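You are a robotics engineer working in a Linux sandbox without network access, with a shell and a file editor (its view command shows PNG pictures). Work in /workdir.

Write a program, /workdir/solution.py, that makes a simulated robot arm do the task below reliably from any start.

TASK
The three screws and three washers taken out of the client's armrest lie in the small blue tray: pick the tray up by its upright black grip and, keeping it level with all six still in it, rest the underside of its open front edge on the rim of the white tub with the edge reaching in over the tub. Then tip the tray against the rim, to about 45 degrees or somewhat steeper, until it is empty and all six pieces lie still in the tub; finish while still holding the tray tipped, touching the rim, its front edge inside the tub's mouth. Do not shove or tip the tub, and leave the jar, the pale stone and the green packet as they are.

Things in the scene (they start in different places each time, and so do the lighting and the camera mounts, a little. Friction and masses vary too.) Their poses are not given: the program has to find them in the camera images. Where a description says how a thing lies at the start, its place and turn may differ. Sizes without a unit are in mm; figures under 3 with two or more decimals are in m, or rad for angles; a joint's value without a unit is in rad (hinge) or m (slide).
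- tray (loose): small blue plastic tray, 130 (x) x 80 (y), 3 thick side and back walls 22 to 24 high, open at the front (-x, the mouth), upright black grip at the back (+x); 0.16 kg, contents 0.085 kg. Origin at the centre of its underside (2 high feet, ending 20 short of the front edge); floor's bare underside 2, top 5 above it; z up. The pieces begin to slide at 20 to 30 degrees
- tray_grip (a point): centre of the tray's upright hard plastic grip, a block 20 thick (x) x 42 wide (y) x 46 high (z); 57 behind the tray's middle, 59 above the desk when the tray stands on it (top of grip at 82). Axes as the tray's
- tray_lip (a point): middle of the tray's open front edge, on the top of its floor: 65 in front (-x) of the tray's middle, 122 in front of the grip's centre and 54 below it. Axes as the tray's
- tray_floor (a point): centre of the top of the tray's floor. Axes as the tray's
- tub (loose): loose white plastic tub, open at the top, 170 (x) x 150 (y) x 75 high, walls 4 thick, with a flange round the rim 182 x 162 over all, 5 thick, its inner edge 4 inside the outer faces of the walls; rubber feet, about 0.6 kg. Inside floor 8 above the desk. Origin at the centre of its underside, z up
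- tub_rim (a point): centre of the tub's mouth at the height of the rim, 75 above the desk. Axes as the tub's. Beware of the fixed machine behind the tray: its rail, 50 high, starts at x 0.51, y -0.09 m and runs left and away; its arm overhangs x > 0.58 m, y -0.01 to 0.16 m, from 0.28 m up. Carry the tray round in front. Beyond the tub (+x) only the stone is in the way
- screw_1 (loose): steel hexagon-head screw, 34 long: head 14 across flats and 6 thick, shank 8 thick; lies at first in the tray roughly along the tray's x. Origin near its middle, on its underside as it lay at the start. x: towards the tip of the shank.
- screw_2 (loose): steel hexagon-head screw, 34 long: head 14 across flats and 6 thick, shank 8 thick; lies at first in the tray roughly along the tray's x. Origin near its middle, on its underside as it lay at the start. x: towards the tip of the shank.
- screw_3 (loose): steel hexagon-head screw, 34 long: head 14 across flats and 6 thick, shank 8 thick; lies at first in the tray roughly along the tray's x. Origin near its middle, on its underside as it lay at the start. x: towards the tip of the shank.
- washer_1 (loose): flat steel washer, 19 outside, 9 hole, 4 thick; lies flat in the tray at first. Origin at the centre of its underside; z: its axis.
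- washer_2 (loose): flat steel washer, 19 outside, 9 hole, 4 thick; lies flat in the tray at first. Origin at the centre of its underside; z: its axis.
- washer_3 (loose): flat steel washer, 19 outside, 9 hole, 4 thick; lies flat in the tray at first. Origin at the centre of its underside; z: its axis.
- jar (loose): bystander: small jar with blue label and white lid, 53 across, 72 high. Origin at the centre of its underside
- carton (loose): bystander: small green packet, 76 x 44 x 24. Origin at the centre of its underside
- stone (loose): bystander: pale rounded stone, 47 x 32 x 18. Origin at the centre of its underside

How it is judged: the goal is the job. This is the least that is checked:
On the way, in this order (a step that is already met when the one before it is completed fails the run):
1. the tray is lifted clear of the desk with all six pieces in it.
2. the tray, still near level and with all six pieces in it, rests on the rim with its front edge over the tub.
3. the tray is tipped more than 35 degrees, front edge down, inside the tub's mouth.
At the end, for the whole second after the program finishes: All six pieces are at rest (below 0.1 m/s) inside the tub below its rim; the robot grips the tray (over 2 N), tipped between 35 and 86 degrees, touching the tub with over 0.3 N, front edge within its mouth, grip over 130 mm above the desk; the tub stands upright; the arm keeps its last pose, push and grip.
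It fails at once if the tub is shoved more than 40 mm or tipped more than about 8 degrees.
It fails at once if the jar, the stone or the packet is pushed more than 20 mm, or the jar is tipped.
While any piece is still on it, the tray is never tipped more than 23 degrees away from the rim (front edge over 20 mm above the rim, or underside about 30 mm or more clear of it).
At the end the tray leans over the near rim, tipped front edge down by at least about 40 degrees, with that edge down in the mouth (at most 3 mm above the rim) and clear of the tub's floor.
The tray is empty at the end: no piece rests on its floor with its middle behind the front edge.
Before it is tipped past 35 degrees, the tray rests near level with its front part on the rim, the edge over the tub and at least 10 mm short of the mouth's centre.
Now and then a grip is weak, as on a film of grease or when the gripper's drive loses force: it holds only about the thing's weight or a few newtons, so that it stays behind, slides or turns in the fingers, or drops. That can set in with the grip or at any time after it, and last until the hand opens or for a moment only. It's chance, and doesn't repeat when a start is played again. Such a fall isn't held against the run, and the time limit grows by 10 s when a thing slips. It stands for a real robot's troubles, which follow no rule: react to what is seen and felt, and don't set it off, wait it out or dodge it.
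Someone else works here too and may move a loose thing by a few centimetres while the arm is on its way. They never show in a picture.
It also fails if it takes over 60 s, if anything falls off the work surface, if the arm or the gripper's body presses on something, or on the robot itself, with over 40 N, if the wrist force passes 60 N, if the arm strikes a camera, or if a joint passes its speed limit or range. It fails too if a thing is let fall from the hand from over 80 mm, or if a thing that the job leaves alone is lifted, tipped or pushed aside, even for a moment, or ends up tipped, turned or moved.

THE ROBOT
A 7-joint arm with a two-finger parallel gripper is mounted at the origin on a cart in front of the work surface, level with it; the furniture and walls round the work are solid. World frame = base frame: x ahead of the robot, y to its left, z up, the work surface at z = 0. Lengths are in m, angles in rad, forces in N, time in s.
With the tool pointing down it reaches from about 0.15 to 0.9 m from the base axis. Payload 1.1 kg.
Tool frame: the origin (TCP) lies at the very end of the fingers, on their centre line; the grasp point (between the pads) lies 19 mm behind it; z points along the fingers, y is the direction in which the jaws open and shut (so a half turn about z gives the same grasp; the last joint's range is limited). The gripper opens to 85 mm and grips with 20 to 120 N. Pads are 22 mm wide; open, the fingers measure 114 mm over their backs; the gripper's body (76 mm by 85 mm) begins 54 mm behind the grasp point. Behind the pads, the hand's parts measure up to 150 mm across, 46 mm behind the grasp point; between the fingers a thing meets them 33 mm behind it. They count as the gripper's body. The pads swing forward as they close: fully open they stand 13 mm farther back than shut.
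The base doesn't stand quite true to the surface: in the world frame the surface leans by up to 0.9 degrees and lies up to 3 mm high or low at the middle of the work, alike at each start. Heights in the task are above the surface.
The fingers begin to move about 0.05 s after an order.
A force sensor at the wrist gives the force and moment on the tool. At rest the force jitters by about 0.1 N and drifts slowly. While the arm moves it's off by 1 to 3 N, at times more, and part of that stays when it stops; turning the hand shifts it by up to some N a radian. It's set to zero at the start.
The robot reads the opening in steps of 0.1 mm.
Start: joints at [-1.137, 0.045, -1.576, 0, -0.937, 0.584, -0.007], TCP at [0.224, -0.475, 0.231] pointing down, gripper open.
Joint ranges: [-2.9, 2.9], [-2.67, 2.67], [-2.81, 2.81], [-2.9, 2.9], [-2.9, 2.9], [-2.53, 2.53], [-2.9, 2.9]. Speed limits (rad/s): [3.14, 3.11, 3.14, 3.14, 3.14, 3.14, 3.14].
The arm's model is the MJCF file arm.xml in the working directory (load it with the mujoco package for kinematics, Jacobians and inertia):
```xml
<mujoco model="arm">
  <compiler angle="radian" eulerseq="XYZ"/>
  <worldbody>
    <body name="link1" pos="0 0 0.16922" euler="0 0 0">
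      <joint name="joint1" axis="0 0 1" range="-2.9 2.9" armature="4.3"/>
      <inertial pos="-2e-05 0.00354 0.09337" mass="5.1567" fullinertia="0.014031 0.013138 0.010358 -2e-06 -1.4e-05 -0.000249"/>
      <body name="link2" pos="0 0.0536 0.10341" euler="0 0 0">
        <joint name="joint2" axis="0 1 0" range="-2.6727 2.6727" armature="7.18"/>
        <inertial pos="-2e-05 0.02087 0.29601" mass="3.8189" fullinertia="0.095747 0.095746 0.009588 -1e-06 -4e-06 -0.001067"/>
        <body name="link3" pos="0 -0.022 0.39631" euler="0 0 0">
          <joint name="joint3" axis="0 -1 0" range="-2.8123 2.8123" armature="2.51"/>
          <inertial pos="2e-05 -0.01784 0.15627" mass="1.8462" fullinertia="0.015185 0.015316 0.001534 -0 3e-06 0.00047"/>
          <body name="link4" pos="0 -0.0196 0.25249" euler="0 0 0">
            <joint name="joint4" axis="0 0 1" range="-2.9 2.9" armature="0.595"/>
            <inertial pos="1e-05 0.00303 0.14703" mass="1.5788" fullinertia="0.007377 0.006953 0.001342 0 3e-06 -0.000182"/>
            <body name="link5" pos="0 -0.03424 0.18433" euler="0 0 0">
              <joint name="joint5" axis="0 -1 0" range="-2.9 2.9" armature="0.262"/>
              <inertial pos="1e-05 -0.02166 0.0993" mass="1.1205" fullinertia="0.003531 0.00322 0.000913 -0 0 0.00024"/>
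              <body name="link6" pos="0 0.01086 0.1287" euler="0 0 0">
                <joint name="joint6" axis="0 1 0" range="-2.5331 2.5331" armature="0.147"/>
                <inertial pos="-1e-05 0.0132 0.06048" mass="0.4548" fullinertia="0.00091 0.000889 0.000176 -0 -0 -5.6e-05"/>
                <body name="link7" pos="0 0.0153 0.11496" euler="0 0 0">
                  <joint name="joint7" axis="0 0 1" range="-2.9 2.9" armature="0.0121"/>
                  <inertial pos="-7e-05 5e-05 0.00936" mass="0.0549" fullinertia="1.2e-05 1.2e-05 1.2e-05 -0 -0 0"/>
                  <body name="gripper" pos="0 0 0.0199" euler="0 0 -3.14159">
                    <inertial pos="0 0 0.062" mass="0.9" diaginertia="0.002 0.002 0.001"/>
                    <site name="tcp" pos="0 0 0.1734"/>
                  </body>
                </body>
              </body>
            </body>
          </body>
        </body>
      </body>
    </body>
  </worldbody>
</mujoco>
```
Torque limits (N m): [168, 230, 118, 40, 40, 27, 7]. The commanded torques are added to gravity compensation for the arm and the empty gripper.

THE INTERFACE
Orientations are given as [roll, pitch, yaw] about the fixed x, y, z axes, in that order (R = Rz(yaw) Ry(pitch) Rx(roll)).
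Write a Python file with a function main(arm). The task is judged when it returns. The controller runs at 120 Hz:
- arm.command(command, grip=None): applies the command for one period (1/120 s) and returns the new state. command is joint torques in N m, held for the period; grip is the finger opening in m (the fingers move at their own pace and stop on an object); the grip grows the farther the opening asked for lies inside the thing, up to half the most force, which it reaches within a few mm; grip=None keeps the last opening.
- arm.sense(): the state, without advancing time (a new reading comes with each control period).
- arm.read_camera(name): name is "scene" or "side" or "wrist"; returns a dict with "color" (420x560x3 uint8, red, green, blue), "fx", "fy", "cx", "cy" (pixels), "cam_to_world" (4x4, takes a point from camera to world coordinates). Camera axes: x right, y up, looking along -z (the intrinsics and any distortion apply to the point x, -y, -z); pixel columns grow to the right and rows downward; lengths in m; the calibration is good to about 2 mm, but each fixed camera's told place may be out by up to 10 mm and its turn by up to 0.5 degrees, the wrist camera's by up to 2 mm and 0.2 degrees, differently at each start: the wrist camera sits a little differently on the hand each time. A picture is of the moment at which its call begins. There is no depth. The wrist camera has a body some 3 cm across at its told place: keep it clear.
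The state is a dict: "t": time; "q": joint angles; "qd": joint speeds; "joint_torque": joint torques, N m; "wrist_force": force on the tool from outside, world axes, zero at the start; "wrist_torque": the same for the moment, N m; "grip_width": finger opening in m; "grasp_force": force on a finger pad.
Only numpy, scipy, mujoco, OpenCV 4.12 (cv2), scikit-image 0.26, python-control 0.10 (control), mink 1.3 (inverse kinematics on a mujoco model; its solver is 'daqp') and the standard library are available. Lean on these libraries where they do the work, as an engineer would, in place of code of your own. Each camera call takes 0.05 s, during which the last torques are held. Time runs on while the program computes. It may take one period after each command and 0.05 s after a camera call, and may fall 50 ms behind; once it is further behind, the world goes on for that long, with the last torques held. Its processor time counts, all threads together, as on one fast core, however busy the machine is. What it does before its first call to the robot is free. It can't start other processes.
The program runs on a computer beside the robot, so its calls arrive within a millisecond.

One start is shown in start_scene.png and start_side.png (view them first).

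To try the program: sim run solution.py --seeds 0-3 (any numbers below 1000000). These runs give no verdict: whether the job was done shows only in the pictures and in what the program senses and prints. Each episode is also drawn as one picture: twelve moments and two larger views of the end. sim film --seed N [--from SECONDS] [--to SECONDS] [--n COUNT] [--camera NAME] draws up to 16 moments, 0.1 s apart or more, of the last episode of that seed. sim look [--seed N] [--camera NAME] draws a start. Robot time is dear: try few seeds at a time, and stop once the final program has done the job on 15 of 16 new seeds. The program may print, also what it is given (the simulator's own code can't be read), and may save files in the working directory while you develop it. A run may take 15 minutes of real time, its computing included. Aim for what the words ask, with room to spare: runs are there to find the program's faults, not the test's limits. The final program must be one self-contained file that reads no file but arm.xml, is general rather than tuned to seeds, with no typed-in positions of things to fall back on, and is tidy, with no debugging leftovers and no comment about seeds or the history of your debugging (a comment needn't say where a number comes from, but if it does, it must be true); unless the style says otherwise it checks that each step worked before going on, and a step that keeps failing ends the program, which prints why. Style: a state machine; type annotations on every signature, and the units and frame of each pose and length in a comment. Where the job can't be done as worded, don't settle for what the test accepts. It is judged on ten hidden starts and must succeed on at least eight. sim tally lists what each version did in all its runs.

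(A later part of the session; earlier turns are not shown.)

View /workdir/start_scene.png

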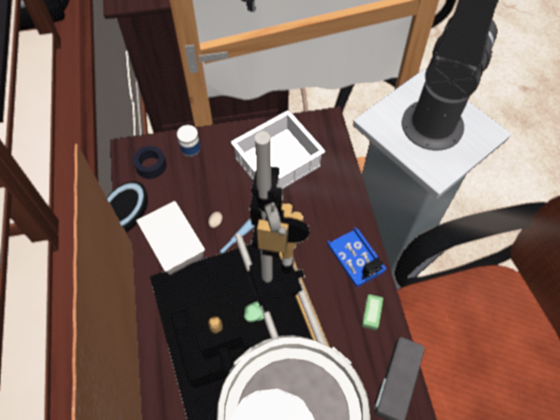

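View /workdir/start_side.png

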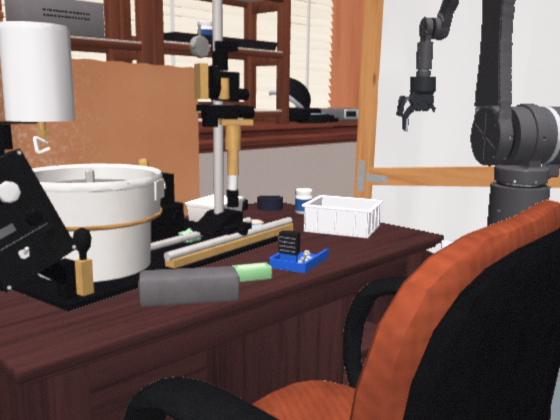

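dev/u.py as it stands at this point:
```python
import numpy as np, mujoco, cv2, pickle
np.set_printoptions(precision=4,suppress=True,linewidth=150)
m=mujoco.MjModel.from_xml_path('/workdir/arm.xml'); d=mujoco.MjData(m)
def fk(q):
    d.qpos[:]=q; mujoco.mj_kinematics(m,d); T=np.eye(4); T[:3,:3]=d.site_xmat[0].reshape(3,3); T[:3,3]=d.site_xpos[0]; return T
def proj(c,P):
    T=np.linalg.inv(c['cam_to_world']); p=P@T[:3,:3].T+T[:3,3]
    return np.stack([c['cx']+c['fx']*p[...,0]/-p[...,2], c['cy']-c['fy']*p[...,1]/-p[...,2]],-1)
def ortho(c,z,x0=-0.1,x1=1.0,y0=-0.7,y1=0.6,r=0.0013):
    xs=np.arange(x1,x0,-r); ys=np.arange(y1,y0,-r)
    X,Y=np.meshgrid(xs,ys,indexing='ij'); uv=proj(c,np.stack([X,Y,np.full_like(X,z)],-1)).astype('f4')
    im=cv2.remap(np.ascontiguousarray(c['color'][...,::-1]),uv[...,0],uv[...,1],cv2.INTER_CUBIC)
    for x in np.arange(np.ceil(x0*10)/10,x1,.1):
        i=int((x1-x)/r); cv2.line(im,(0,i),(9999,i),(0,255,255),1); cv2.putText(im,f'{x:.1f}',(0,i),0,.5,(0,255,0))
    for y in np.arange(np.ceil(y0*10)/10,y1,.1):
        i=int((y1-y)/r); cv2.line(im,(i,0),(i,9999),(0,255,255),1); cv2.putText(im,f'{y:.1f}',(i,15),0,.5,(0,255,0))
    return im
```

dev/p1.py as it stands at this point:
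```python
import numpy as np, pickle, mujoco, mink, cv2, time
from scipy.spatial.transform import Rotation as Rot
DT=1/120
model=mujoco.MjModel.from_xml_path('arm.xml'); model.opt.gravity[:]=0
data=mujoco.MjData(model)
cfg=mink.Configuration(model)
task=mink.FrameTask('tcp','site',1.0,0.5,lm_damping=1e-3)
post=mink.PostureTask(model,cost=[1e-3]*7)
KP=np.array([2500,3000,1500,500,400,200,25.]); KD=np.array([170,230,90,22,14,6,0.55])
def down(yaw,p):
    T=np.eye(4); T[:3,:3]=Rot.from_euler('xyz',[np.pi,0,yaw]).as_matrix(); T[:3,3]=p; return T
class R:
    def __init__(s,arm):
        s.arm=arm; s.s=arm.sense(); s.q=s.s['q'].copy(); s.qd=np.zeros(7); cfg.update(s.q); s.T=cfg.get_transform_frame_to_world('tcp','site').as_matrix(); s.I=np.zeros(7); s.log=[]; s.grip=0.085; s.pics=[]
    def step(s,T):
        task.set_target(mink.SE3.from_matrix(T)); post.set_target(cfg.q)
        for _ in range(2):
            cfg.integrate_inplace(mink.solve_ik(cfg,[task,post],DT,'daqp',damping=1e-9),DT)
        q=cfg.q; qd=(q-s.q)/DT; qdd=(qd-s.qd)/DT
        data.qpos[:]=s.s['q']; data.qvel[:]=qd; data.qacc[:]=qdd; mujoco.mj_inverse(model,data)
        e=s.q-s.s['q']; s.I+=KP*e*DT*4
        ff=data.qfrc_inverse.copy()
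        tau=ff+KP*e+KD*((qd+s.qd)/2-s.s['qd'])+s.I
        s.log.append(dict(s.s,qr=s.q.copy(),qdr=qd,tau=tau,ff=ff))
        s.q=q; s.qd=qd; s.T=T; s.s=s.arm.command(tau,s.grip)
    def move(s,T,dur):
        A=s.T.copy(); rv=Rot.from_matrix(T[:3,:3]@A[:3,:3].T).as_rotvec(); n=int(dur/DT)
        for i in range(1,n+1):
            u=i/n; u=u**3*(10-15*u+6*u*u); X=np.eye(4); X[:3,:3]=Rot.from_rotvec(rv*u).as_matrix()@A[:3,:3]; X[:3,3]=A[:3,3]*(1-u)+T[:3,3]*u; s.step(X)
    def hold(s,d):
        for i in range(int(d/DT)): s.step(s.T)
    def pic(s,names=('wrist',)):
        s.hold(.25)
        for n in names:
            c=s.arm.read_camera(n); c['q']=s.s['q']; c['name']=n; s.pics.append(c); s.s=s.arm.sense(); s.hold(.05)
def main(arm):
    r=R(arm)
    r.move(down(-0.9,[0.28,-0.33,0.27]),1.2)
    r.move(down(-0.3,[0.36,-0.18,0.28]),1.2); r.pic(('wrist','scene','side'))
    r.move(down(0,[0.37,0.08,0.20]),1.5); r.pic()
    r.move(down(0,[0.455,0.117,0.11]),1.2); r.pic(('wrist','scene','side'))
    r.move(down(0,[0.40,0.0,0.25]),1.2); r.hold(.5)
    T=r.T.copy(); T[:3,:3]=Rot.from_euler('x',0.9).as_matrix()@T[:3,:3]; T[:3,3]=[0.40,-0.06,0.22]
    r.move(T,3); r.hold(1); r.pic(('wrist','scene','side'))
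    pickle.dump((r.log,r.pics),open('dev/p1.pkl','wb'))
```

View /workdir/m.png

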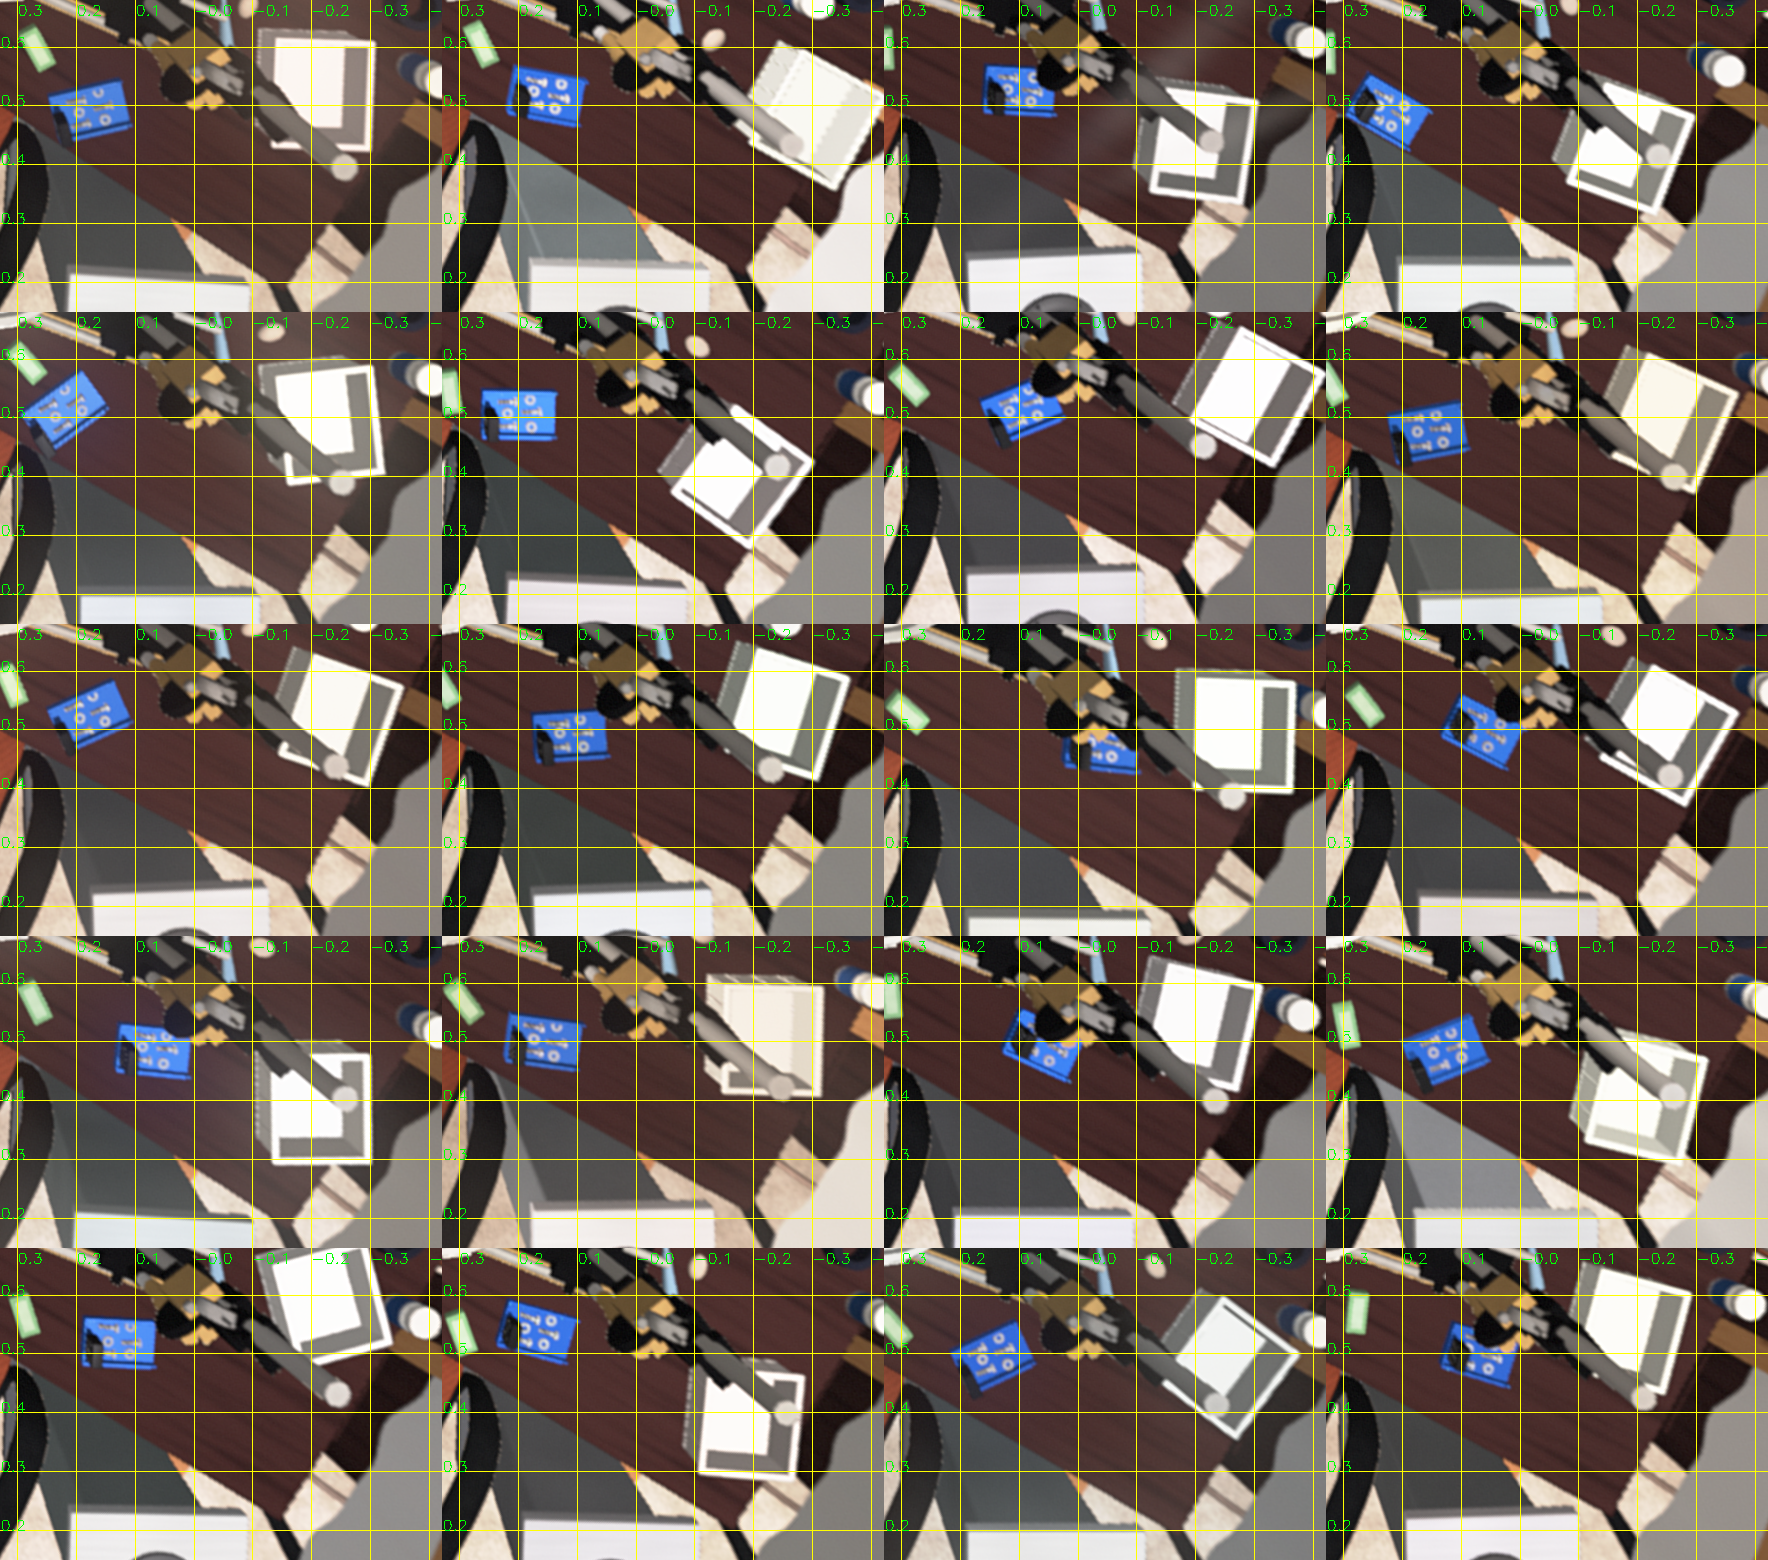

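```bash
cd /workdir; cat > solution.py <<'E'
"""Pour the screws and washers from the blue tray into the white tub.

The tray's grip is pinched on its broad faces from above.  The tray is carried level to the rim
nearest the robot, lowered until the wrist feels the rim, and tipped about the rim's inner edge
under a light, regulated push.

Lengths are in m, angles in rad, forces in N, moments in N m, times in s.  A pose is a 4x4 matrix
that takes points from the thing's frame to the world frame, unless its comment names another.
"""
from __future__ import annotations

from collections import Counter
from dataclasses import dataclass, replace
from enum import Enum, auto
from typing import Any, Callable, Sequence

import cv2
import mink
import mujoco
import numpy as np
from scipy.ndimage import map_coordinates
from scipy.optimize import least_squares
from scipy.spatial.transform import Rotation

Array = np.ndarray
Path = Callable[[float], Array]  # progress 0..1 -> TCP pose, world frame

# ---- Robot ----
DT = 1 / 120                     # s, control period
SERVO_RATE = 45.0                # rad/s, natural frequency of the joint servo
DRY_FRICTION = np.array([4.9, 10.3, 5.5, 1.5, 1.3, 1.0, 0.24])      # N m, per joint
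VISCOUS_FRICTION = np.array([3.0, 6.4, 3.6, 0.8, 0.6, 0.45, 0.2])   # N m s/rad, per joint
LAST_JOINT_RANGE = 2.7           # rad, usable part
OPEN_WIDTH = 0.085               # m, between the pads
SENSOR_IN_TOOL = np.array([0.0, 0.0, -0.1734])   # m, tool frame: where the wrist moment is taken
HAND_MOMENT = 0.64               # N m, of the bare hand's weight when it points horizontally
COLLISION_FORCE = 12.0           # N, at the wrist

# ---- Work place ----
SURVEY_TCP = (0.37, -0.09, 0.36)     # m, world: the wrist camera sees the whole work area from here
SURVEY_LEAN = 0.10                   # rad, of the hand, so that the camera looks farther ahead
SURVEY_RADIUS = 0.36                 # m, searched round the point under the camera
CAMERA_X_LIMIT = 0.53                # m, world: a raised wrist camera stays short of the machine's arm

# ---- Tray (m, tray frame) ----
GRIP_CENTRE = np.array([0.057, 0.0, 0.059])
GRIP_SIZE = np.array([0.020, 0.042, 0.046])
LIP_X = -0.065                   # front edge
BACK_X = 0.067                   # outer edge of the beading along the back wall
SIDE_Y = 0.042                   # outer edge of the beading along the side walls
WALL_Z = 0.024
FLOOR_Z = 0.005
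UNDERSIDE_Z = 0.002              # also the height of the feet
FEET_SETBACK = 0.020             # from the front edge
TRAY_WEIGHT = 0.16 * 9.81        # N
TRAY_COM = np.array([0.020, 0.0, 0.022])
PIECES_WEIGHT = 0.085 * 9.81     # N
PIECES_COM = np.array([-0.005, 0.0, 0.009])

# ---- Tub (m, tub frame) ----
RIM_Z = 0.075
RIM_OUTER = np.array([0.091, 0.081])     # half sizes
RIM_INNER = np.array([0.081, 0.071])
TUB_BODY = np.array([0.085, 0.075])

# ---- Plan ----
# TCP pose in the tray frame: fingers down, jaws along the tray's x, pads over the grip's middle.
GRASP_IN_TRAY = np.array([[0.0, -1.0, 0.0, 0.057],
                          [-1.0, 0.0, 0.0, 0.0],
                          [0.0, 0.0, -1.0, 0.038],
                          [0.0, 0.0, 0.0, 1.0]])
HOVER_HEIGHT = 0.060             # m, of the TCP above its grasp pose
TEST_LIFT = 0.015                # m, first lift, at which the hold is checked
RIM_CLEARANCE = 0.018            # m, between the carried tray and the rim
REST_OVERHANG = 0.017            # m, of the front edge past the rim's inner edge, tray level
POUR_OVERHANG = 0.013            # m, the same, along the tray's floor, once tipped
POUR_TILTS = np.radians([50.0, 58.0, 66.0])   # the steeper ones only if pieces stay behind
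RIM_PUSH = 1.6                   # N, normal to the tray's underside
RIM_FRICTION = 0.4               # assumed, tray on rim
MAX_TRIES = 5                    # per state


# ======================================== Geometry ========================================

def pose(position: Sequence[float] = (0, 0, 0), rpy: Sequence[float] = (0, 0, 0)) -> Array:
    """Pose from a position (m) and roll, pitch, yaw (rad), both in the parent frame."""
    result = np.eye(4)
    result[:3, :3] = Rotation.from_euler("xyz", rpy).as_matrix()
    result[:3, 3] = position
    return result


def transform(frame: Array, points: Array) -> Array:
    """Points (m) taken from `frame` to its parent frame."""
    return points @ frame[:3, :3].T + frame[:3, 3]


def yaw_of(frame: Array) -> float:
    """Heading (rad) of the frame's x axis in its parent frame."""
    return float(np.arctan2(frame[1, 0], frame[0, 0]))


def raised(frame: Array, height: float) -> Array:
    """The world pose moved up by `height` (m)."""
    return pose((0, 0, height)) @ frame


def separation(a: Array, b: Array) -> tuple[float, float]:
    """Distance (m) and angle (rad) between two poses with the same parent frame."""
    return (float(np.linalg.norm(a[:3, 3] - b[:3, 3])),
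            float(Rotation.from_matrix(a[:3, :3].T @ b[:3, :3]).magnitude()))


def straight(start: Array, goal: Array) -> Path:
    """Straight line and shortest turn between two world poses."""
    turn = Rotation.from_matrix(goal[:3, :3] @ start[:3, :3].T).as_rotvec()

    def at(progress: float) -> Array:
        result = np.eye(4)
        result[:3, :3] = Rotation.from_rotvec(turn * progress).as_matrix() @ start[:3, :3]
        result[:3, 3] = start[:3, 3] + progress * (goal[:3, 3] - start[:3, 3])
        return result
    return at


def ease(phase: float) -> float:
    """Minimum-jerk progress for a phase 0..1."""
    u = min(max(phase, 0.0), 1.0)
    return u ** 3 * (10 - 15 * u + 6 * u * u)


def rectangle(x_low: float, x_high: float, half_y: float, z: float) -> Array:
    """Corners (m) of a horizontal rectangle centred on y = 0."""
    return np.array([[x_low, -half_y, z], [x_high, -half_y, z], [x_high, half_y, z], [x_low, half_y, z]])


# ========================================= Vision =========================================

@dataclass(frozen=True)
class View:
    """A picture with its calibration."""
    color: Array    # rows x columns x (red, green, blue), float32
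    focal: Array    # px
    centre: Array   # px
    camera: Array   # camera pose, world frame

    def project(self, points: Array) -> Array:
        """Pixels (column, row) of world points (m)."""
        local = (points - self.camera[:3, 3]) @ self.camera[:3, :3]
        return self.centre + self.focal * local[..., :2] * (1, -1) / -local[..., 2:]

    def cast(self, points: Array, z: float) -> Array:
        """World x, y (m) at which the lines of sight through world points meet the height z (m)."""
        eye = self.camera[:3, 3]
        rays = points - eye
        return eye[:2] + rays[:, :2] * (z - eye[2]) / rays[:, 2:]

    def sample(self, image: Array, points: Array) -> Array:
        """Values of `image` at a grid of world points (m); zero outside the picture."""
        return cv2.remap(image, self.project(points).astype(np.float32), None, cv2.INTER_LINEAR)


def blueness(view: View) -> Array:
    """High on the tray, about zero on everything near it."""
    return np.maximum(view.color[..., 2] - view.color[..., 0], 0.0)


def whiteness(view: View) -> Array:
    """High on the tub and on steel, low on the desk, the tray and the hand."""
    return np.minimum(view.color[..., 0], view.color[..., 2])


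@dataclass(frozen=True)
class Shape:
    """What a thing looks like.  Points are in m, in the thing's frame."""
    feature: Callable[[View], Array]   # picture in which the thing is bright
    contrast: float                    # least step of the feature across an edge
    hull: Array                        # corners of the bright part
    cover: Array | None                # corners of a dark part that hides some of it
    edge_points: Array                 # points along its sharp edges
    edge_along: Array                  # unit direction of the edge at each point
    edge_dark: Array                   # unit direction to the darker side at each point


def sample_edges(edges: Sequence[tuple[Sequence[float], ...]]) -> tuple[Array, Array, Array]:
    """Points 3 mm apart, with their directions, on edges given as (start, end, dark side)."""
    points, along, dark = [], [], []
    for start, end, side in edges:
        span = np.subtract(end, start)
        count = int(np.linalg.norm(span) / 0.003) + 1
        points.append(np.linspace(start, end, count))
        along.append(np.tile(span / np.linalg.norm(span), (count, 1)))
        dark.append(np.tile(side, (count, 1)))
    return np.vstack(points), np.vstack(along), np.vstack(dark)


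def tray_shape() -> Shape:
    """The tray's outline as seen from above."""
    edges = [((LIP_X, -0.034, FLOOR_Z), (LIP_X, 0.034, FLOOR_Z), (-1, 0, 0))]
    for s in (-1, 1):
        edges.append(((-0.050, s * SIDE_Y, WALL_Z), (0.062, s * SIDE_Y, WALL_Z), (0, s, 0)))
        edges.append(((BACK_X, s * 0.024, WALL_Z), (BACK_X, s * 0.039, WALL_Z), (1, 0, 0)))
    hull = np.vstack([rectangle(LIP_X, -LIP_X, 0.040, UNDERSIDE_Z), rectangle(LIP_X, BACK_X, SIDE_Y, WALL_Z)])
    low, high = GRIP_CENTRE - GRIP_SIZE / 2, GRIP_CENTRE + GRIP_SIZE / 2
    grip = np.vstack([rectangle(low[0], high[0], high[1], z) for z in (low[2], high[2])])
    return Shape(blueness, 25.0, hull, grip, *sample_edges(edges))


def tub_shape() -> Shape:
    """The tub's silhouette and both edges of its rim."""
    edges = []
    for (x, y), outward in ((RIM_OUTER, 1), (RIM_INNER, -1)):
        for s in (-1, 1):
            edges.append(((s * x, 0.004 - y, RIM_Z), (s * x, y - 0.004, RIM_Z), (s * outward, 0, 0)))
            edges.append(((0.004 - x, s * y, RIM_Z), (x - 0.004, s * y, RIM_Z), (0, s * outward, 0)))
    hull = np.vstack([rectangle(-RIM_OUTER[0], RIM_OUTER[0], RIM_OUTER[1], RIM_Z),
                      rectangle(-TUB_BODY[0], TUB_BODY[0], TUB_BODY[1], 0.004)])
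    return Shape(whiteness, 12.0, hull, None, *sample_edges(edges))


TRAY, TUB = tray_shape(), tub_shape()
SLIDE, PLANAR, UPRIGHT, FREE = [0, 1], [0, 1, 5], [0, 1, 2, 5], [0, 1, 2, 3, 4, 5]   # of x y z roll pitch yaw


def search(view: View, shape: Shape, around: Array, radius: float, yaws: Array) -> Array:
    """Upright world pose whose silhouette best matches, within `radius` (m) of `around` (m, world)."""
    cell, half, band = 0.003, 48, np.ones((7, 7), np.uint8)   # m per cell; stencil's half size, cells
    z = around[2] + shape.hull[:, 2].max()
    reach = int(radius / cell)
    steps = np.arange(-reach - half, reach + half + 1) * cell
    x, y = np.meshgrid(around[0] + steps, around[1] + steps)
    plan = view.sample(shape.feature(view), np.dstack([x, y, np.full_like(x, z)]))

    def paint(stencil: Array, corners: Array, yaw: float, value: int) -> None:
        outline = (view.cast(transform(pose(around, (0, 0, yaw)), corners), z) - around[:2]) / cell + half
        cv2.fillConvexPoly(stencil, cv2.convexHull(np.rint(outline * 16).astype(np.int32)), value, shift=4)

    candidates = []
    for yaw in yaws:
        inside = np.zeros((2 * half + 1, 2 * half + 1), np.uint8)
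        paint(inside, shape.hull, yaw, 1)
        if shape.cover is not None:
            paint(inside, shape.cover, yaw, 0)
        inner = (inside - cv2.erode(inside, band)).astype(np.float32)
        outer = (cv2.dilate(inside, band) - inside).astype(np.float32)
        scores = cv2.matchTemplate(plan, inner / inner.sum() - outer / outer.sum(), cv2.TM_CCORR)
        _, score, _, place = cv2.minMaxLoc(scores)
        candidates.append((score, yaw, place))
    _, yaw, (column, row) = max(candidates)
    return pose(around + np.array([column - reach, row - reach, 0]) * cell, (0, 0, yaw))


def find_edges(view: View, image: Array, shape: Shape, guess: Array, reach: float) -> tuple[Array, Array, Array]:
    """Edges within `reach` (px) of the shape at world pose `guess`: model points, pixels, normals."""
    pixels = view.project(transform(guess, shape.edge_points))
    along = view.project(transform(guess, shape.edge_points + 1e-3 * shape.edge_along)) - pixels
    dark = view.project(transform(guess, shape.edge_points + 1e-3 * shape.edge_dark)) - pixels
    normals = along[:, ::-1] * (1, -1) / np.linalg.norm(along, axis=1, keepdims=True)
    normals *= np.sign(np.sum(normals * dark, axis=1, keepdims=True))

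    offsets = np.arange(-reach - 1, reach + 1.25, 0.5)
    lines = pixels[:, None] + offsets[None, :, None] * normals[:, None]
    profiles = map_coordinates(image, [lines[..., 1], lines[..., 0]], order=1, cval=np.nan)
    steps = np.nan_to_num(profiles[:, :-4] - profiles[:, 4:])
    offsets = offsets[2:-2]
    peak, strength = steps.argmax(axis=1), steps.max(axis=1)
    weights = np.maximum(steps - 0.5 * strength[:, None], 0) * (np.abs(offsets - offsets[peak, None]) <= 2)
    shift = weights @ offsets / (weights.sum(axis=1) + 1e-9)
    found = (strength > shape.contrast) & (peak > 1) & (peak < len(offsets) - 2)
    return shape.edge_points[found], (pixels + shift[:, None] * normals)[found], normals[found]


def fit(view: View, shape: Shape, guess: Array, free: list[int], support: float,
        reaches: Sequence[float] = (8, 4, 3)) -> Array | None:
    """World pose that lays the shape's edges on the picture's, moving only the `free` coordinates.

    None if less than the share `support` of the edges is found, or they leave the pose undecided.
    """
    image = shape.feature(view)
    scale = np.array([1e-3] * 3 + [1e-2] * 3)[free]   # m or rad per unit of the unknowns

    def moved(unknowns: Array) -> Array:
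        change = np.zeros(6)
        change[free] = unknowns * scale
        return guess @ pose(change[:3], change[3:])

    def misses(unknowns: Array) -> Array:
        return np.sum((view.project(transform(moved(unknowns), points)) - pixels) * normals, axis=1)

    for reach in reaches:
        points, pixels, normals = find_edges(view, image, shape, guess, reach)
        if len(points) < support * len(shape.edge_points):
            return None
        result = least_squares(misses, np.zeros(len(free)), loss="soft_l1" if reach > 4 else "cauchy",
                               f_scale=0.6, ftol=1e-3, max_nfev=15)
        guess = moved(result.x)
    agreeing = np.abs(result.fun) < 1.0
    if agreeing.sum() < support * len(shape.edge_points):
        return None
    decided = np.linalg.svd(result.jac[agreeing], compute_uv=False)[-1] > 0.4
    return guess if decided else None


def locate_tray(view: View, around: Array, radius: float) -> Array | None:
    """World pose of the tray standing within `radius` (m) of `around` (m, world)."""
    rough = search(view, TRAY, around, radius, np.radians(np.arange(0, 180, 15)))
    turns = np.radians(np.arange(-15, 16, 5))
    rough = search(view, TRAY, rough[:3, 3], 0.03, yaw_of(rough) + np.concatenate([turns, turns + np.pi]))
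    return fit(view, TRAY, rough, UPRIGHT, support=0.5)


def locate_tub(view: View, around: Array, radius: float) -> Array | None:
    """World pose of the tub standing within `radius` (m) of `around` (m, world)."""
    rough = search(view, TUB, around, radius, np.radians(np.arange(0, 180, 6)))
    turns = np.radians(np.arange(-6, 7, 2))
    rough = search(view, TUB, rough[:3, 3], 0.03, yaw_of(rough) + np.concatenate([turns, turns + np.pi / 2]))
    return fit(view, TUB, rough, UPRIGHT, support=0.3, reaches=(5, 3, 3))


def steel_area(view: View, tray: Array) -> float:
    """Area (m^2) of the tray's floor that shows steel; `tray` is its world pose."""
    cell = 0.001   # m
    x, y = np.meshgrid(np.arange(LIP_X + 0.003, 0.045, cell), np.arange(-0.034, 0.034, cell))
    floor = view.sample(view.color, transform(tray, np.dstack([x, y, np.full_like(x, FLOOR_Z + 0.002)])))
    red, blue = floor[..., 0], floor[..., 2]
    steel = (red > 0.7 * blue) & (red > 0.4 * np.percentile(blue, 75))
    return float(cv2.morphologyEx(steel.astype(np.uint8), cv2.MORPH_OPEN, np.ones((3, 3))).sum()) * cell ** 2


# ========================================== Robot =========================================

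class Robot:
    """Stiff joint servo under differential inverse kinematics, with the hand's senses."""

    def __init__(self, arm: Any) -> None:
        self.model = mujoco.MjModel.from_xml_path("arm.xml")
        self.model.opt.gravity[:] = 0.0   # the arm adds its own gravity compensation
        self.model.opt.disableflags |= mujoco.mjtDisableBit.mjDSBL_CONSTRAINT
        self.data = mujoco.MjData(self.model)
        self.reference = mink.Configuration(self.model)
        self.tool_task = mink.FrameTask("tcp", "site", position_cost=1.0, orientation_cost=0.5)
        self.posture_task = mink.PostureTask(self.model, cost=1e-3)
        self.limits = [mink.ConfigurationLimit(self.model)]
        self.arm = arm
        self.state = arm.sense()
        self.reference.update(self.state["q"])
        self.speed = np.zeros(7)       # rad/s, of the reference joints
        self.integral = np.zeros(7)    # rad s, of the joint errors
        self.target = self.tcp()       # commanded TCP pose, world frame
        self.opening = OPEN_WIDTH      # m, commanded

    @property
    def time(self) -> float:
        return float(self.state["t"])

    def tcp(self) -> Array:
        """Measured TCP pose, world frame."""
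        self.data.qpos[:] = self.state["q"]
        mujoco.mj_kinematics(self.model, self.data)
        result = pose(self.data.site("tcp").xpos)
        result[:3, :3] = self.data.site("tcp").xmat.reshape(3, 3)
        return result

    def step(self, target: Array) -> None:
        """One control period towards the TCP pose `target` (world frame)."""
        before = self.reference.q
        self.tool_task.set_target(mink.SE3.from_matrix(target))
        for _ in range(2):
            self.posture_task.set_target_from_configuration(self.reference)
            self.reference.integrate_inplace(
                mink.solve_ik(self.reference, [self.tool_task, self.posture_task], DT, "daqp",
                              limits=self.limits), DT)
        speed = (self.reference.q - before) / DT
        error = before - self.state["q"]
        self.integral = np.clip(self.integral + error * DT, -2e-4, 2e-4)
        self.data.qpos[:] = self.state["q"]
        self.data.qvel[:] = speed
        self.data.qacc[:] = ((speed - self.speed) / DT + SERVO_RATE ** 2 * (error + 5.0 * self.integral)
                             + 1.5 * SERVO_RATE * ((speed + self.speed) / 2 - self.state["qd"]))
        mujoco.mj_inverse(self.model, self.data)
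        friction = 0.85 * DRY_FRICTION * np.tanh((speed + 10.0 * error) / 0.004) + VISCOUS_FRICTION * speed
        self.speed, self.target = speed, target
        self.state = self.arm.command(self.data.qfrc_inverse + friction, self.opening)

    def hold(self, duration: float) -> tuple[Array, Array]:
        """Stand still for `duration` (s); returns the mean wrist force and moment, world axes."""
        readings = []
        for _ in range(round(duration / DT)):
            self.step(self.target)
            readings.append((self.state["wrist_force"], self.state["wrist_torque"]))
        force, moment = np.mean(readings, axis=0)
        return force, moment

    def follow(self, path: Path, duration: float, alarm: Callable[[], bool] | None = None) -> bool:
        """Run along `path`.  Brakes and returns False on a collision or when `alarm` says so."""
        free_force = self.state["wrist_force"]
        phase, rate, braking = 0.0, 1.0, False
        while phase < 1.0 and rate > 0.0:
            phase += rate * DT / duration
            self.step(path(ease(phase)))
            if np.linalg.norm(self.state["wrist_force"] - free_force) > COLLISION_FORCE:
                self.stop_dead()
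                return False
            braking = braking or (alarm is not None and alarm())
            rate -= braking * DT / 0.25
        return not braking

    def stop_dead(self) -> None:
        """Drop the reference onto the arm's present pose."""
        self.reference.update(self.state["q"])
        self.speed, self.integral, self.target = np.zeros(7), np.zeros(7), self.tcp()
        self.hold(0.1)

    def move(self, goal: Array, speed: float = 0.25, alarm: Callable[[], bool] | None = None) -> bool:
        """Straight to the TCP pose `goal` (world frame) at a mean `speed` (m/s) or less."""
        distance, angle = separation(self.target, goal)
        duration = 0.3 + max(distance, 0.18 * angle) / speed
        return self.follow(straight(self.target, goal), duration, alarm)

    def look(self, name: str) -> View:
        """A picture taken with the arm at rest."""
        self.hold(0.06)
        shot = self.arm.read_camera(name)
        self.state = self.arm.sense()
        return View(shot["color"].astype(np.float32), np.array([shot["fx"], shot["fy"]]),
                    np.array([shot["cx"], shot["cy"]]), np.array(shot["cam_to_world"]))

    def set_fingers(self, opening: float) -> None:
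        """Order an `opening` (m) and wait until the fingers have come to rest."""
        self.opening = opening
        self.hold(0.15)
        for _ in range(30):
            width = self.state["grip_width"]
            self.hold(0.08)
            if abs(self.state["grip_width"] - width) < 3e-4:
                break


# ========================================= The job ========================================

class State(Enum):
    SURVEY = auto()
    APPROACH = auto()
    GRASP = auto()
    LIFT = auto()
    CARRY = auto()
    REST = auto()
    TIP = auto()
    INSPECT = auto()
    PUT_BACK = auto()
    LET_GO = auto()
    DONE = auto()


class JobFailed(Exception):
    """The job cannot go on; the message says why."""


class Job:
    """One method per state; each does its step, checks it and names the next state."""

    def __init__(self, robot: Robot) -> None:
        self.robot = robot
        self.trouble = "none"                  # the latest reason for repeating a step
        self.tray = np.eye(4)                  # world pose, where it last stood on the desk
        self.tub = np.eye(4)                   # world pose
        self.scene_correction = np.eye(4)      # world frame: makes the scene camera agree with the wrist's
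        self.camera_in_tool = np.zeros(3)      # m, tool frame
        self.tray_in_tool = np.linalg.inv(GRASP_IN_TRAY)   # tray pose, tool frame
        self.grip_force = 0.0                  # N, as first closed
        self.side = np.eye(4)                  # tub frame: the chosen rim's inner edge, x pointing outwards
        self.tilt = 0.0                        # rad, front edge down
        self.gap = 0.0                         # m, commanded between tray and rim, along the tray's z
        self.force_zero = np.zeros(3)          # N, world axes: reading with the tray hanging free
        self.moment_zero = np.zeros(3)         # N m, world axes: the same, less the modelled weights
        self.pour_tilts = list(POUR_TILTS)     # rad, still to be tried

    def run(self) -> None:
        steps = {State.SURVEY: self.survey, State.APPROACH: self.approach, State.GRASP: self.grasp,
                 State.LIFT: self.lift, State.CARRY: self.carry, State.REST: self.rest, State.TIP: self.tip,
                 State.INSPECT: self.inspect, State.PUT_BACK: self.put_back, State.LET_GO: self.let_go}
        visits: Counter[State] = Counter()
        state = State.SURVEY
        while state is not State.DONE:
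            visits[state] += 1
            if visits[state] > MAX_TRIES:
                raise JobFailed(f"{state.name} was tried {MAX_TRIES} times; last trouble: {self.trouble}")
            print(f"{self.robot.time:5.1f} s  {state.name}")
            state = steps[state]()

    def retry(self, state: State, trouble: str) -> State:
        self.trouble = trouble
        print(f"{self.robot.time:5.1f} s    {trouble}")
        return state

    # ---- Checks ----

    def grip_upset(self) -> bool:
        """True if the fingers no longer press firmly on something as thick as the grip."""
        state = self.robot.state
        return abs(state["grip_width"] - GRIP_SIZE[0]) > 0.004 or state["grasp_force"] < 0.4 * self.grip_force

    def measure_hold(self, view: View) -> bool:
        """Update the tray's pose in the hand; False if it no longer sits as it was gripped."""
        tcp = self.robot.tcp()
        tray = fit(view, TRAY, tcp @ self.tray_in_tool, FREE, support=0.4, reaches=(14, 6, 3))
        if tray is None:
            return False
        self.tray_in_tool = np.linalg.inv(tcp) @ tray
        distance, angle = separation(np.linalg.inv(self.tray_in_tool), GRASP_IN_TRAY)
        return distance < 0.009 and angle < np.radians(6)

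    def follow_tub(self) -> bool:
        """Update the tub's pose from the scene camera, in case it has been moved."""
        view = self.robot.look("scene")
        tub = self.tub_in_scene(replace(view, camera=self.scene_correction @ view.camera))
        if tub is not None:
            self.tub = tub
        return tub is not None

    def tub_in_scene(self, view: View) -> Array | None:
        """World pose of the tub near its last known one; the machine may hide much of it."""
        rough = search(view, TUB, self.tub[:3, 3], 0.07, yaw_of(self.tub) + np.radians(np.arange(-24, 25, 3)))
        return fit(view, TUB, rough, PLANAR, support=0.12, reaches=(3, 3, 3))

    # ---- Poses ----

    def tcp_at_rim(self, tilt: float, gap: float) -> Array:
        """TCP pose (world) with the tray tipped by `tilt` (rad), `gap` (m) clear of the rim.

        The tray is drawn back a little as it tips, so that friction always acts the same way.
        """
        overhang = float(np.interp(tilt, (0, POUR_TILTS[0]), (REST_OVERHANG, POUR_OVERHANG)))
        on_feet = max(0.0, UNDERSIDE_Z - (FEET_SETBACK - overhang) * np.tan(tilt))
        tray = (self.tub @ self.side @ pose(rpy=(0, -tilt, 0))
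                @ pose((-LIP_X - overhang, 0, gap + on_feet - UNDERSIDE_Z)))
        return tray @ np.linalg.inv(self.tray_in_tool)

    def choose_side(self) -> None:
        """Take the rim nearest the robot that the wrist can turn to, clear of the machine."""
        sides = [pose(rpy=(0, 0, k * np.pi / 2)) @ pose((RIM_INNER[k % 2], 0, RIM_Z)) for k in range(4)]
        sides.sort(key=lambda side: (self.tub @ side)[:2, 0] @ self.tub[:2, 3])
        for self.side in sides[:2]:
            tcp = self.tcp_at_rim(0.0, RIM_CLEARANCE)
            wrist_turn = np.angle(np.exp(1j * (yaw_of(tcp) - np.arctan2(tcp[1, 3], tcp[0, 3]))))
            if abs(wrist_turn) < LAST_JOINT_RANGE and transform(tcp, self.camera_in_tool)[0] < CAMERA_X_LIMIT:
                return
        raise JobFailed("no rim of the tub can be reached with the tray")

    def clear_of_machine(self, tcp: Array) -> Array:
        """The TCP pose (world) drawn back until the wrist camera is short of the machine's arm."""
        return pose((min(0.0, CAMERA_X_LIMIT - transform(tcp, self.camera_in_tool)[0]), 0, 0)) @ tcp

    # ---- Touch ----

    def weight_moment(self, tcp: Array) -> Array:
        """Wrist moment (N m, world axes) due to the weights of hand, tray and pieces."""
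        tray, sensor = tcp @ self.tray_in_tool, transform(tcp, SENSOR_IN_TOOL)
        pieces = PIECES_WEIGHT * np.interp(self.tilt, np.radians([20, 32]), (1, 0))
        lever = (HAND_MOMENT * tcp[:3, 2] + TRAY_WEIGHT * (transform(tray, TRAY_COM) - sensor)
                 + pieces * (transform(tray, PIECES_COM) - sensor))
        return np.array([-lever[1], lever[0], 0.0])

    def rim_push(self) -> float:
        """Force (N) between tray and rim, from the wrist moment, which is steadier than the force."""
        tcp = self.robot.tcp()
        tray = tcp @ self.tray_in_tool
        moment = self.robot.state["wrist_torque"] - self.moment_zero - self.weight_moment(tcp)
        arm = ((self.tub @ self.side)[:3, 3] - transform(tcp, SENSOR_IN_TOOL)) @ tray[:3, :3]
        friction = RIM_FRICTION * min(1.0, self.tilt / 0.1)
        return float(moment @ tray[:3, 1] / (-arm[0] - friction * arm[2]))

    def press_step(self) -> float:
        """One control period at the present tilt, regulating the push on the rim (N, returned)."""
        push = self.rim_push()
        self.gap += np.clip(0.002 * (push - RIM_PUSH), -0.004, 0.010) * DT
        self.robot.step(self.tcp_at_rim(self.tilt, self.gap))
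        return push

    # ---- States ----

    def survey(self) -> State:
        """Find the tub and the tray from above."""
        robot = self.robot
        if not robot.move(pose(SURVEY_TCP, (np.pi, -SURVEY_LEAN, 0)), speed=0.3):
            raise JobFailed("the arm met something on its way to look at the desk")
        view = robot.look("wrist")
        self.camera_in_tool = (np.linalg.inv(robot.tcp()) @ view.camera)[:3, 3]
        scene = robot.look("scene")
        below = view.camera[:3, 3] * (1, 1, 0)
        tub, tray = locate_tub(view, below, SURVEY_RADIUS), locate_tray(view, below, SURVEY_RADIUS)
        if tub is None or tray is None:
            return self.retry(State.SURVEY, f"the {'tub' if tub is None else 'tray'} is not seen standing upright")
        self.tub, self.tray = tub, tray
        seen = self.tub_in_scene(scene)
        if seen is None or separation(seen, tub)[0] > 0.03:
            return self.retry(State.SURVEY, "the cameras disagree about the tub")
        self.scene_correction = tub @ np.linalg.inv(seen)
        return State.APPROACH

    def approach(self) -> State:
        """Bring the open hand over the grip, coming in under the machine's arm from the front."""
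        robot = self.robot
        hover = raised(self.tray @ GRASP_IN_TRAY, HOVER_HEIGHT)
        if robot.target[2, 3] > hover[2, 3] + 0.02:
            if not robot.move(self.clear_of_machine(raised(hover, 0.01))):
                raise JobFailed("the arm met something on its way to the tray")
        else:
            robot.move(hover)
        tray = locate_tray(robot.look("wrist"), self.tray[:3, 3], 0.08)
        if tray is None:
            robot.move(self.clear_of_machine(robot.target))
            return self.retry(State.SURVEY, "the tray is not where it was")
        self.tray = tray
        distance, angle = separation(robot.target, raised(tray @ GRASP_IN_TRAY, HOVER_HEIGHT))
        return State.GRASP if distance < 0.015 and angle < 0.1 else State.APPROACH

    def grasp(self) -> State:
        """Lower the fingers round the grip, look once more, and close them."""
        robot = self.robot
        reached = robot.move(self.tray @ GRASP_IN_TRAY, speed=0.1)
        tray = fit(robot.look("wrist"), TRAY, self.tray, PLANAR, support=0.4) if reached else None
        if tray is None or separation(tray, self.tray)[0] > 0.004:
            return self.retry(State.LET_GO, "the grip is not between the fingers")
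        robot.set_fingers(0.0)
        self.tray_in_tool = np.linalg.inv(GRASP_IN_TRAY)
        self.grip_force = max(robot.state["grasp_force"], 30.0)
        if self.grip_upset():
            return self.retry(State.LET_GO, "the fingers did not close firmly on the grip")
        return State.LIFT

    def lift(self) -> State:
        """Lift a little, see that the tray comes along, then rise to carrying height."""
        robot = self.robot
        lifted = robot.move(raised(robot.target, TEST_LIFT), speed=0.06, alarm=self.grip_upset)
        if not (lifted and self.measure_hold(robot.look("wrist"))):
            return self.retry(State.PUT_BACK, "the tray slips as it is lifted")
        if not self.follow_tub():
            return self.retry(State.PUT_BACK, "the tub is not seen")
        self.choose_side()
        rise = self.tcp_at_rim(0.0, RIM_CLEARANCE)[2, 3] - robot.target[2, 3]
        lifted = robot.move(self.clear_of_machine(raised(robot.target, rise)), speed=0.15, alarm=self.grip_upset)
        if not (lifted and self.measure_hold(robot.look("wrist"))):
            return self.retry(State.PUT_BACK, "the tray slips as it is lifted")
        return State.CARRY

    def carry(self) -> State:
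        """Carry the tray level until its front edge is above the rim, and see that it is."""
        robot = self.robot
        if not robot.move(self.tcp_at_rim(0.0, RIM_CLEARANCE), alarm=self.grip_upset):
            return self.retry(State.PUT_BACK, "the tray slips or knocks as it is carried")
        view = robot.look("wrist")
        if not self.measure_hold(view):
            return self.retry(State.PUT_BACK, "the tray has slipped in the fingers")
        if not self.follow_tub():
            return self.retry(State.CARRY, "the tub is not seen")
        close_up = fit(view, TUB, self.tub, SLIDE, support=0.04, reaches=(8, 4, 3))
        if close_up is not None and separation(close_up, self.tub)[0] < 0.005:
            self.tub = close_up
        if separation(robot.target, self.tcp_at_rim(0.0, RIM_CLEARANCE))[0] > 0.010:
            self.choose_side()
            return self.retry(State.CARRY, "the tub has been moved")
        return State.REST

    def rest(self) -> State:
        """Lower the level tray until its front bears on the rim."""
        robot = self.robot
        self.tilt, self.gap = 0.0, 0.005
        if not robot.move(self.tcp_at_rim(0.0, self.gap), speed=0.06, alarm=self.grip_upset):
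            return self.retry(State.PUT_BACK, "the tray slips or knocks as it is lowered")
        self.force_zero, moment = robot.hold(0.15)
        self.moment_zero = moment - self.weight_moment(robot.tcp())
        bearing = 0.0   # s
        while bearing < 0.4:
            bearing = bearing + DT if self.press_step() > 0.5 * RIM_PUSH else 0.0
            if self.grip_upset():
                return self.retry(State.PUT_BACK, "the tray slips at the rim")
            if self.gap < -0.008:
                return self.retry(State.CARRY, "no rim is felt under the tray")
        return State.TIP

    def tip(self) -> State:
        """Tip the tray about the rim's inner edge, keeping it pressed there."""
        start, goal = self.tilt, self.pour_tilts.pop(0)
        duration = 0.8 + (goal - start) / 0.27
        for phase in np.arange(0.0, 1.0 + 0.5 / duration, DT / duration):
            self.tilt = start + (goal - start) * ease(phase)
            self.press_step()
            if self.grip_upset():
                return self.retry(State.PUT_BACK, "the tray slips as it is tipped")
        return State.INSPECT

    def inspect(self) -> State:
        """See that the tray is empty and feel that it still leans on the rim."""
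        view = self.robot.look("wrist")
        if not self.measure_hold(view):
            return self.retry(State.PUT_BACK, "the tray has slipped in the fingers")
        print("steel", steel_area(view, self.robot.tcp() @ self.tray_in_tool))
        return State.DONE

    def put_back(self) -> State:
        raise JobFailed("put back")

    def let_go(self) -> State:
        """Open the hand and lift it off the grip."""
        robot = self.robot
        robot.set_fingers(OPEN_WIDTH)
        robot.move(raised(robot.target, max(0.0, HOVER_HEIGHT + GRASP_IN_TRAY[2, 3] - robot.target[2, 3])), 0.15)
        return State.APPROACH


def main(arm: Any) -> None:
    try:
        Job(Robot(arm)).run()
        print("Done: the tray is empty and leans on the rim.")
    except JobFailed as failure:
        print(f"Stopped: {failure}.")
E
cat > dev/off.py <<'E'
# offline arm with friction: servo and reach checks
import sys,time; sys.path.insert(0,'dev'); sys.path.insert(0,'.')
import numpy as np, mujoco, solution as S
np.set_printoptions(precision=3,suppress=True,linewidth=160)
class Arm:
    def __init__(s,k=1.):
        s.m=mujoco.MjModel.from_xml_path('arm.xml'); s.m.opt.gravity[:]=0; s.m.opt.timestep=1/600; s.m.dof_frictionloss[:]=S.DRY_FRICTION*k; s.m.dof_damping[:]=S.VISCOUS_FRICTION
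        s.m.dof_solimp[:,:2]=.99; s.d=mujoco.MjData(s.m); s.d.qpos[:]=[-1.137,0.045,-1.576,0,-0.937,0.584,-0.007]; s.L=[]
    def sense(s): return dict(t=s.d.time,q=s.d.qpos+np.random.randn(7)*2.5e-5,qd=s.d.qvel+np.random.randn(7)*1e-3,wrist_force=np.zeros(3),wrist_torque=np.zeros(3),grip_width=.02,grasp_force=60)
    def command(s,t,g):
        s.d.qfrc_applied[:]=t; mujoco.mj_step(s.m,s.d,5); mujoco.mj_kinematics(s.m,s.d)
        s.L.append([np.linalg.norm(s.d.site_xpos[0]-s.r.target[:3,3]),*s.d.qpos,*s.d.qvel]); return s.sense()
for tub,tray,k in [((.37,-.15,-20),(.5,.05,55),1),((.55,-.25,-38),(.45,.2,125),.8),((.55,-.17,20),(.5,.2,55),1.25),((.38,-.25,18),(.45,.1,90),1),((.38,-.16,-38),(.45,.1,90),1)]:
    a=Arm(k); r=S.Robot(a); a.r=r; j=S.Job(r); j.camera_in_tool=np.array([.069,-.0245,-.144])
    j.tub=S.pose((*tub[:2],0),(0,0,np.radians(tub[2]))); j.tray=S.pose((*tray[:2],0),(0,0,np.radians(tray[2]))); j.choose_side(); t0=time.time()
    r.move(S.pose(S.SURVEY_TCP,(np.pi,-.1,0)),.3); g=j.tray@S.GRASP_IN_TRAY
    r.move(j.clear_of_machine(S.raised(g,.07))); r.move(g,.1); r.move(j.clear_of_machine(S.raised(g,.093)),.15); r.move(j.tcp_at_rim(0,.018)); r.hold(.2); q0=a.d.qpos.copy(); r.move(j.tcp_at_rim(0,0),.06); n=len(a.L)
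    r.follow(lambda u:j.tcp_at_rim(u*.87,0),4); r.hold(.5); L=np.array(a.L)
    print('side',round(np.degrees(S.yaw_of(j.tub@j.side))),'err',L[:n,0].max()*1e3,L[n:,0].max()*1e3,L[-1,0]*1e3,'vmax',abs(L[:,8:]).max(),'ms/step',(time.time()-t0)/len(L)*1e3); print('  ',q0,a.d.qpos,a.d.xpos[5])
E
python dev/off.py
python - <<'E'
import sys,time; sys.path.insert(0,'dev')
from u import *
import solution as S
L,P=pickle.load(open('dev/p1.pkl','rb'))
V=lambda c:S.View(c['color'].astype('f4'),np.array([c['fx'],c['fy']]),np.array([c['cx'],c['cy']]),c['cam_to_world'])
sh=lambda T:None if T is None else (T[:3,3],round(S.yaw_of(T),4))
for i in (0,3,4):
    v=V(P[i]); t=time.time(); a=S.locate_tub(v,v.camera[:3,3]*(1,1,0),.36); t1=time.time(); b=S.locate_tray(v,v.camera[:3,3]*(1,1,0),.36); print(sh(a),sh(b),t1-t,time.time()-t1,S.steel_area(v,b)*1e6)
E
```

```text
side 160 err 0.4071734904264295 0.17245270956486317 0.01956438497801109 vmax 2.816333480219515 ms/step 0.2907405773120261
   [-0.435 -0.736 -2.32  -0.    -1.219  0.339 -1.657] [-0.379  0.249 -1.667 -0.026 -1.208  0.886 -1.603] [ 0.465 -0.209  0.51 ]
side 142 err 0.18492809245182645 0.09729232896511024 0.03418251092265511 vmax 1.2438858225814842 ms/step 0.3087835082611223
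   [-0.333 -0.119 -1.94   0.    -0.928  0.393 -1.241] [-0.495  0.665 -1.095  0.164 -1.071  1.167 -1.36 ] [ 0.582 -0.339  0.497]
side -160 err 0.8184716906396977 0.6516986849260837 0.02691446499524298 vmax 3.0716151204390982 ms/step 0.2822221012242712
   [-0.566 -0.078 -1.904 -0.    -0.915  0.401 -2.483] [-0.137  0.561 -1.278 -0.419 -1.055  1.017 -2.111] [ 0.627 -0.106  0.506]
side 108 err 0.4051157658743796 0.2713411623562143 0.03330359202232839 vmax 1.253500633950486 ms/step 0.26125957056419136
   [-0.26  -0.354 -2.119  0.    -1.021  0.356 -0.574] [-0.805  0.324 -1.585  0.379 -1.131  0.89  -1.096] [ 0.356 -0.399  0.491]
side 142 err 0.3834424310470752 0.22590398808460985 0.026908049341635706 vmax 1.8101402663813455 ms/step 0.26485510677992485
   [-0.209 -0.654 -2.285  0.    -1.171  0.339 -1.116] [-0.496  0.267 -1.645  0.147 -1.195  0.893 -1.389] [ 0.442 -0.264  0.504]
(array([ 0.4052, -0.1645,  0.0037]), 0.344) (array([ 0.4537,  0.0634, -0.0017]), 1.5267) 0.07154726982116699 0.040186405181884766 1718.0
None (array([ 0.4536,  0.061 , -0.0007]), 1.5275) 0.05358123779296875 0.04126739501953125 1509.0
Traceback (most recent call last):
  File "<stdin>", line 8, in <module>
  File "/workdir/solution.py", line 324, in steel_area
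    floor = view.sample(view.color, transform(tray, np.dstack([x, y, np.full_like(x, FLOOR_Z + 0.002)])))
                                    ~~~~~~~~~^^^^^^^^^^^^^^^^^^^^^^^^^^^^^^^^^^^^^^^^^^^^^^^^^^^^^^^^^^^
  File "/workdir/solution.py", line 95, in transform
    return points @ frame[:3, :3].T + frame[:3, 3]
                    ~~~~~^^^^^^^^
TypeError: 'NoneType' object is not subscriptable
```

```bash
cd /workdir; cat >> dev/u.py <<'E'
import sys; sys.path.insert(0,'/workdir')
import solution as S
V=lambda c:S.View(c['color'].astype('f4'),np.array([c['fx'],c['fy']]),np.array([c['cx'],c['cy']]),np.array(c['cam_to_world']))
def sh(T):
    from scipy.spatial.transform import Rotation as R
    return None if T is None else (np.round(T[:3,3]*1e3,1).tolist(),np.round(R.from_matrix(T[:3,:3]).as_euler('xyz',degrees=True),2).tolist())
E
python - <<'E'
import sys,time; sys.path.insert(0,'dev')
from u import *
L,P=pickle.load(open('dev/p1.pkl','rb'))
v=V(P[4]); 
r=S.search(v,S.TRAY,v.camera[:3,3]*(1,1,0),.36,np.radians(np.arange(0,180,15))); print(sh(r))
turns=np.radians(np.arange(-15,16,5))
r=S.search(v,S.TRAY,r[:3,3],.03,S.yaw_of(r)+np.r_[turns,turns+np.pi]); print(sh(r))
for re in [(8,),(8,4),(8,4,3)]:
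    f=S.fit(v,S.TRAY,r,S.UPRIGHT,.1,re); print(sh(f))
f=S.blueness(v); cv2.imwrite('m.png',f*1.5)
E
```

```text
([454.8, 75.5, 0.0], [0.0, 0.0, 90.0])
([454.8, 72.5, 0.0], [0.0, 0.0, 85.0])
None
([455.1, 90.7, 1.0], [0.0, 0.0, 87.35])
([455.1, 91.6, 1.0], [0.0, 0.0, 87.37])
[ WARN:0@0.396] global loadsave.cpp:1063 imwrite_ Unsupported depth image for selected encoder is fallbacked to CV_8U.
```

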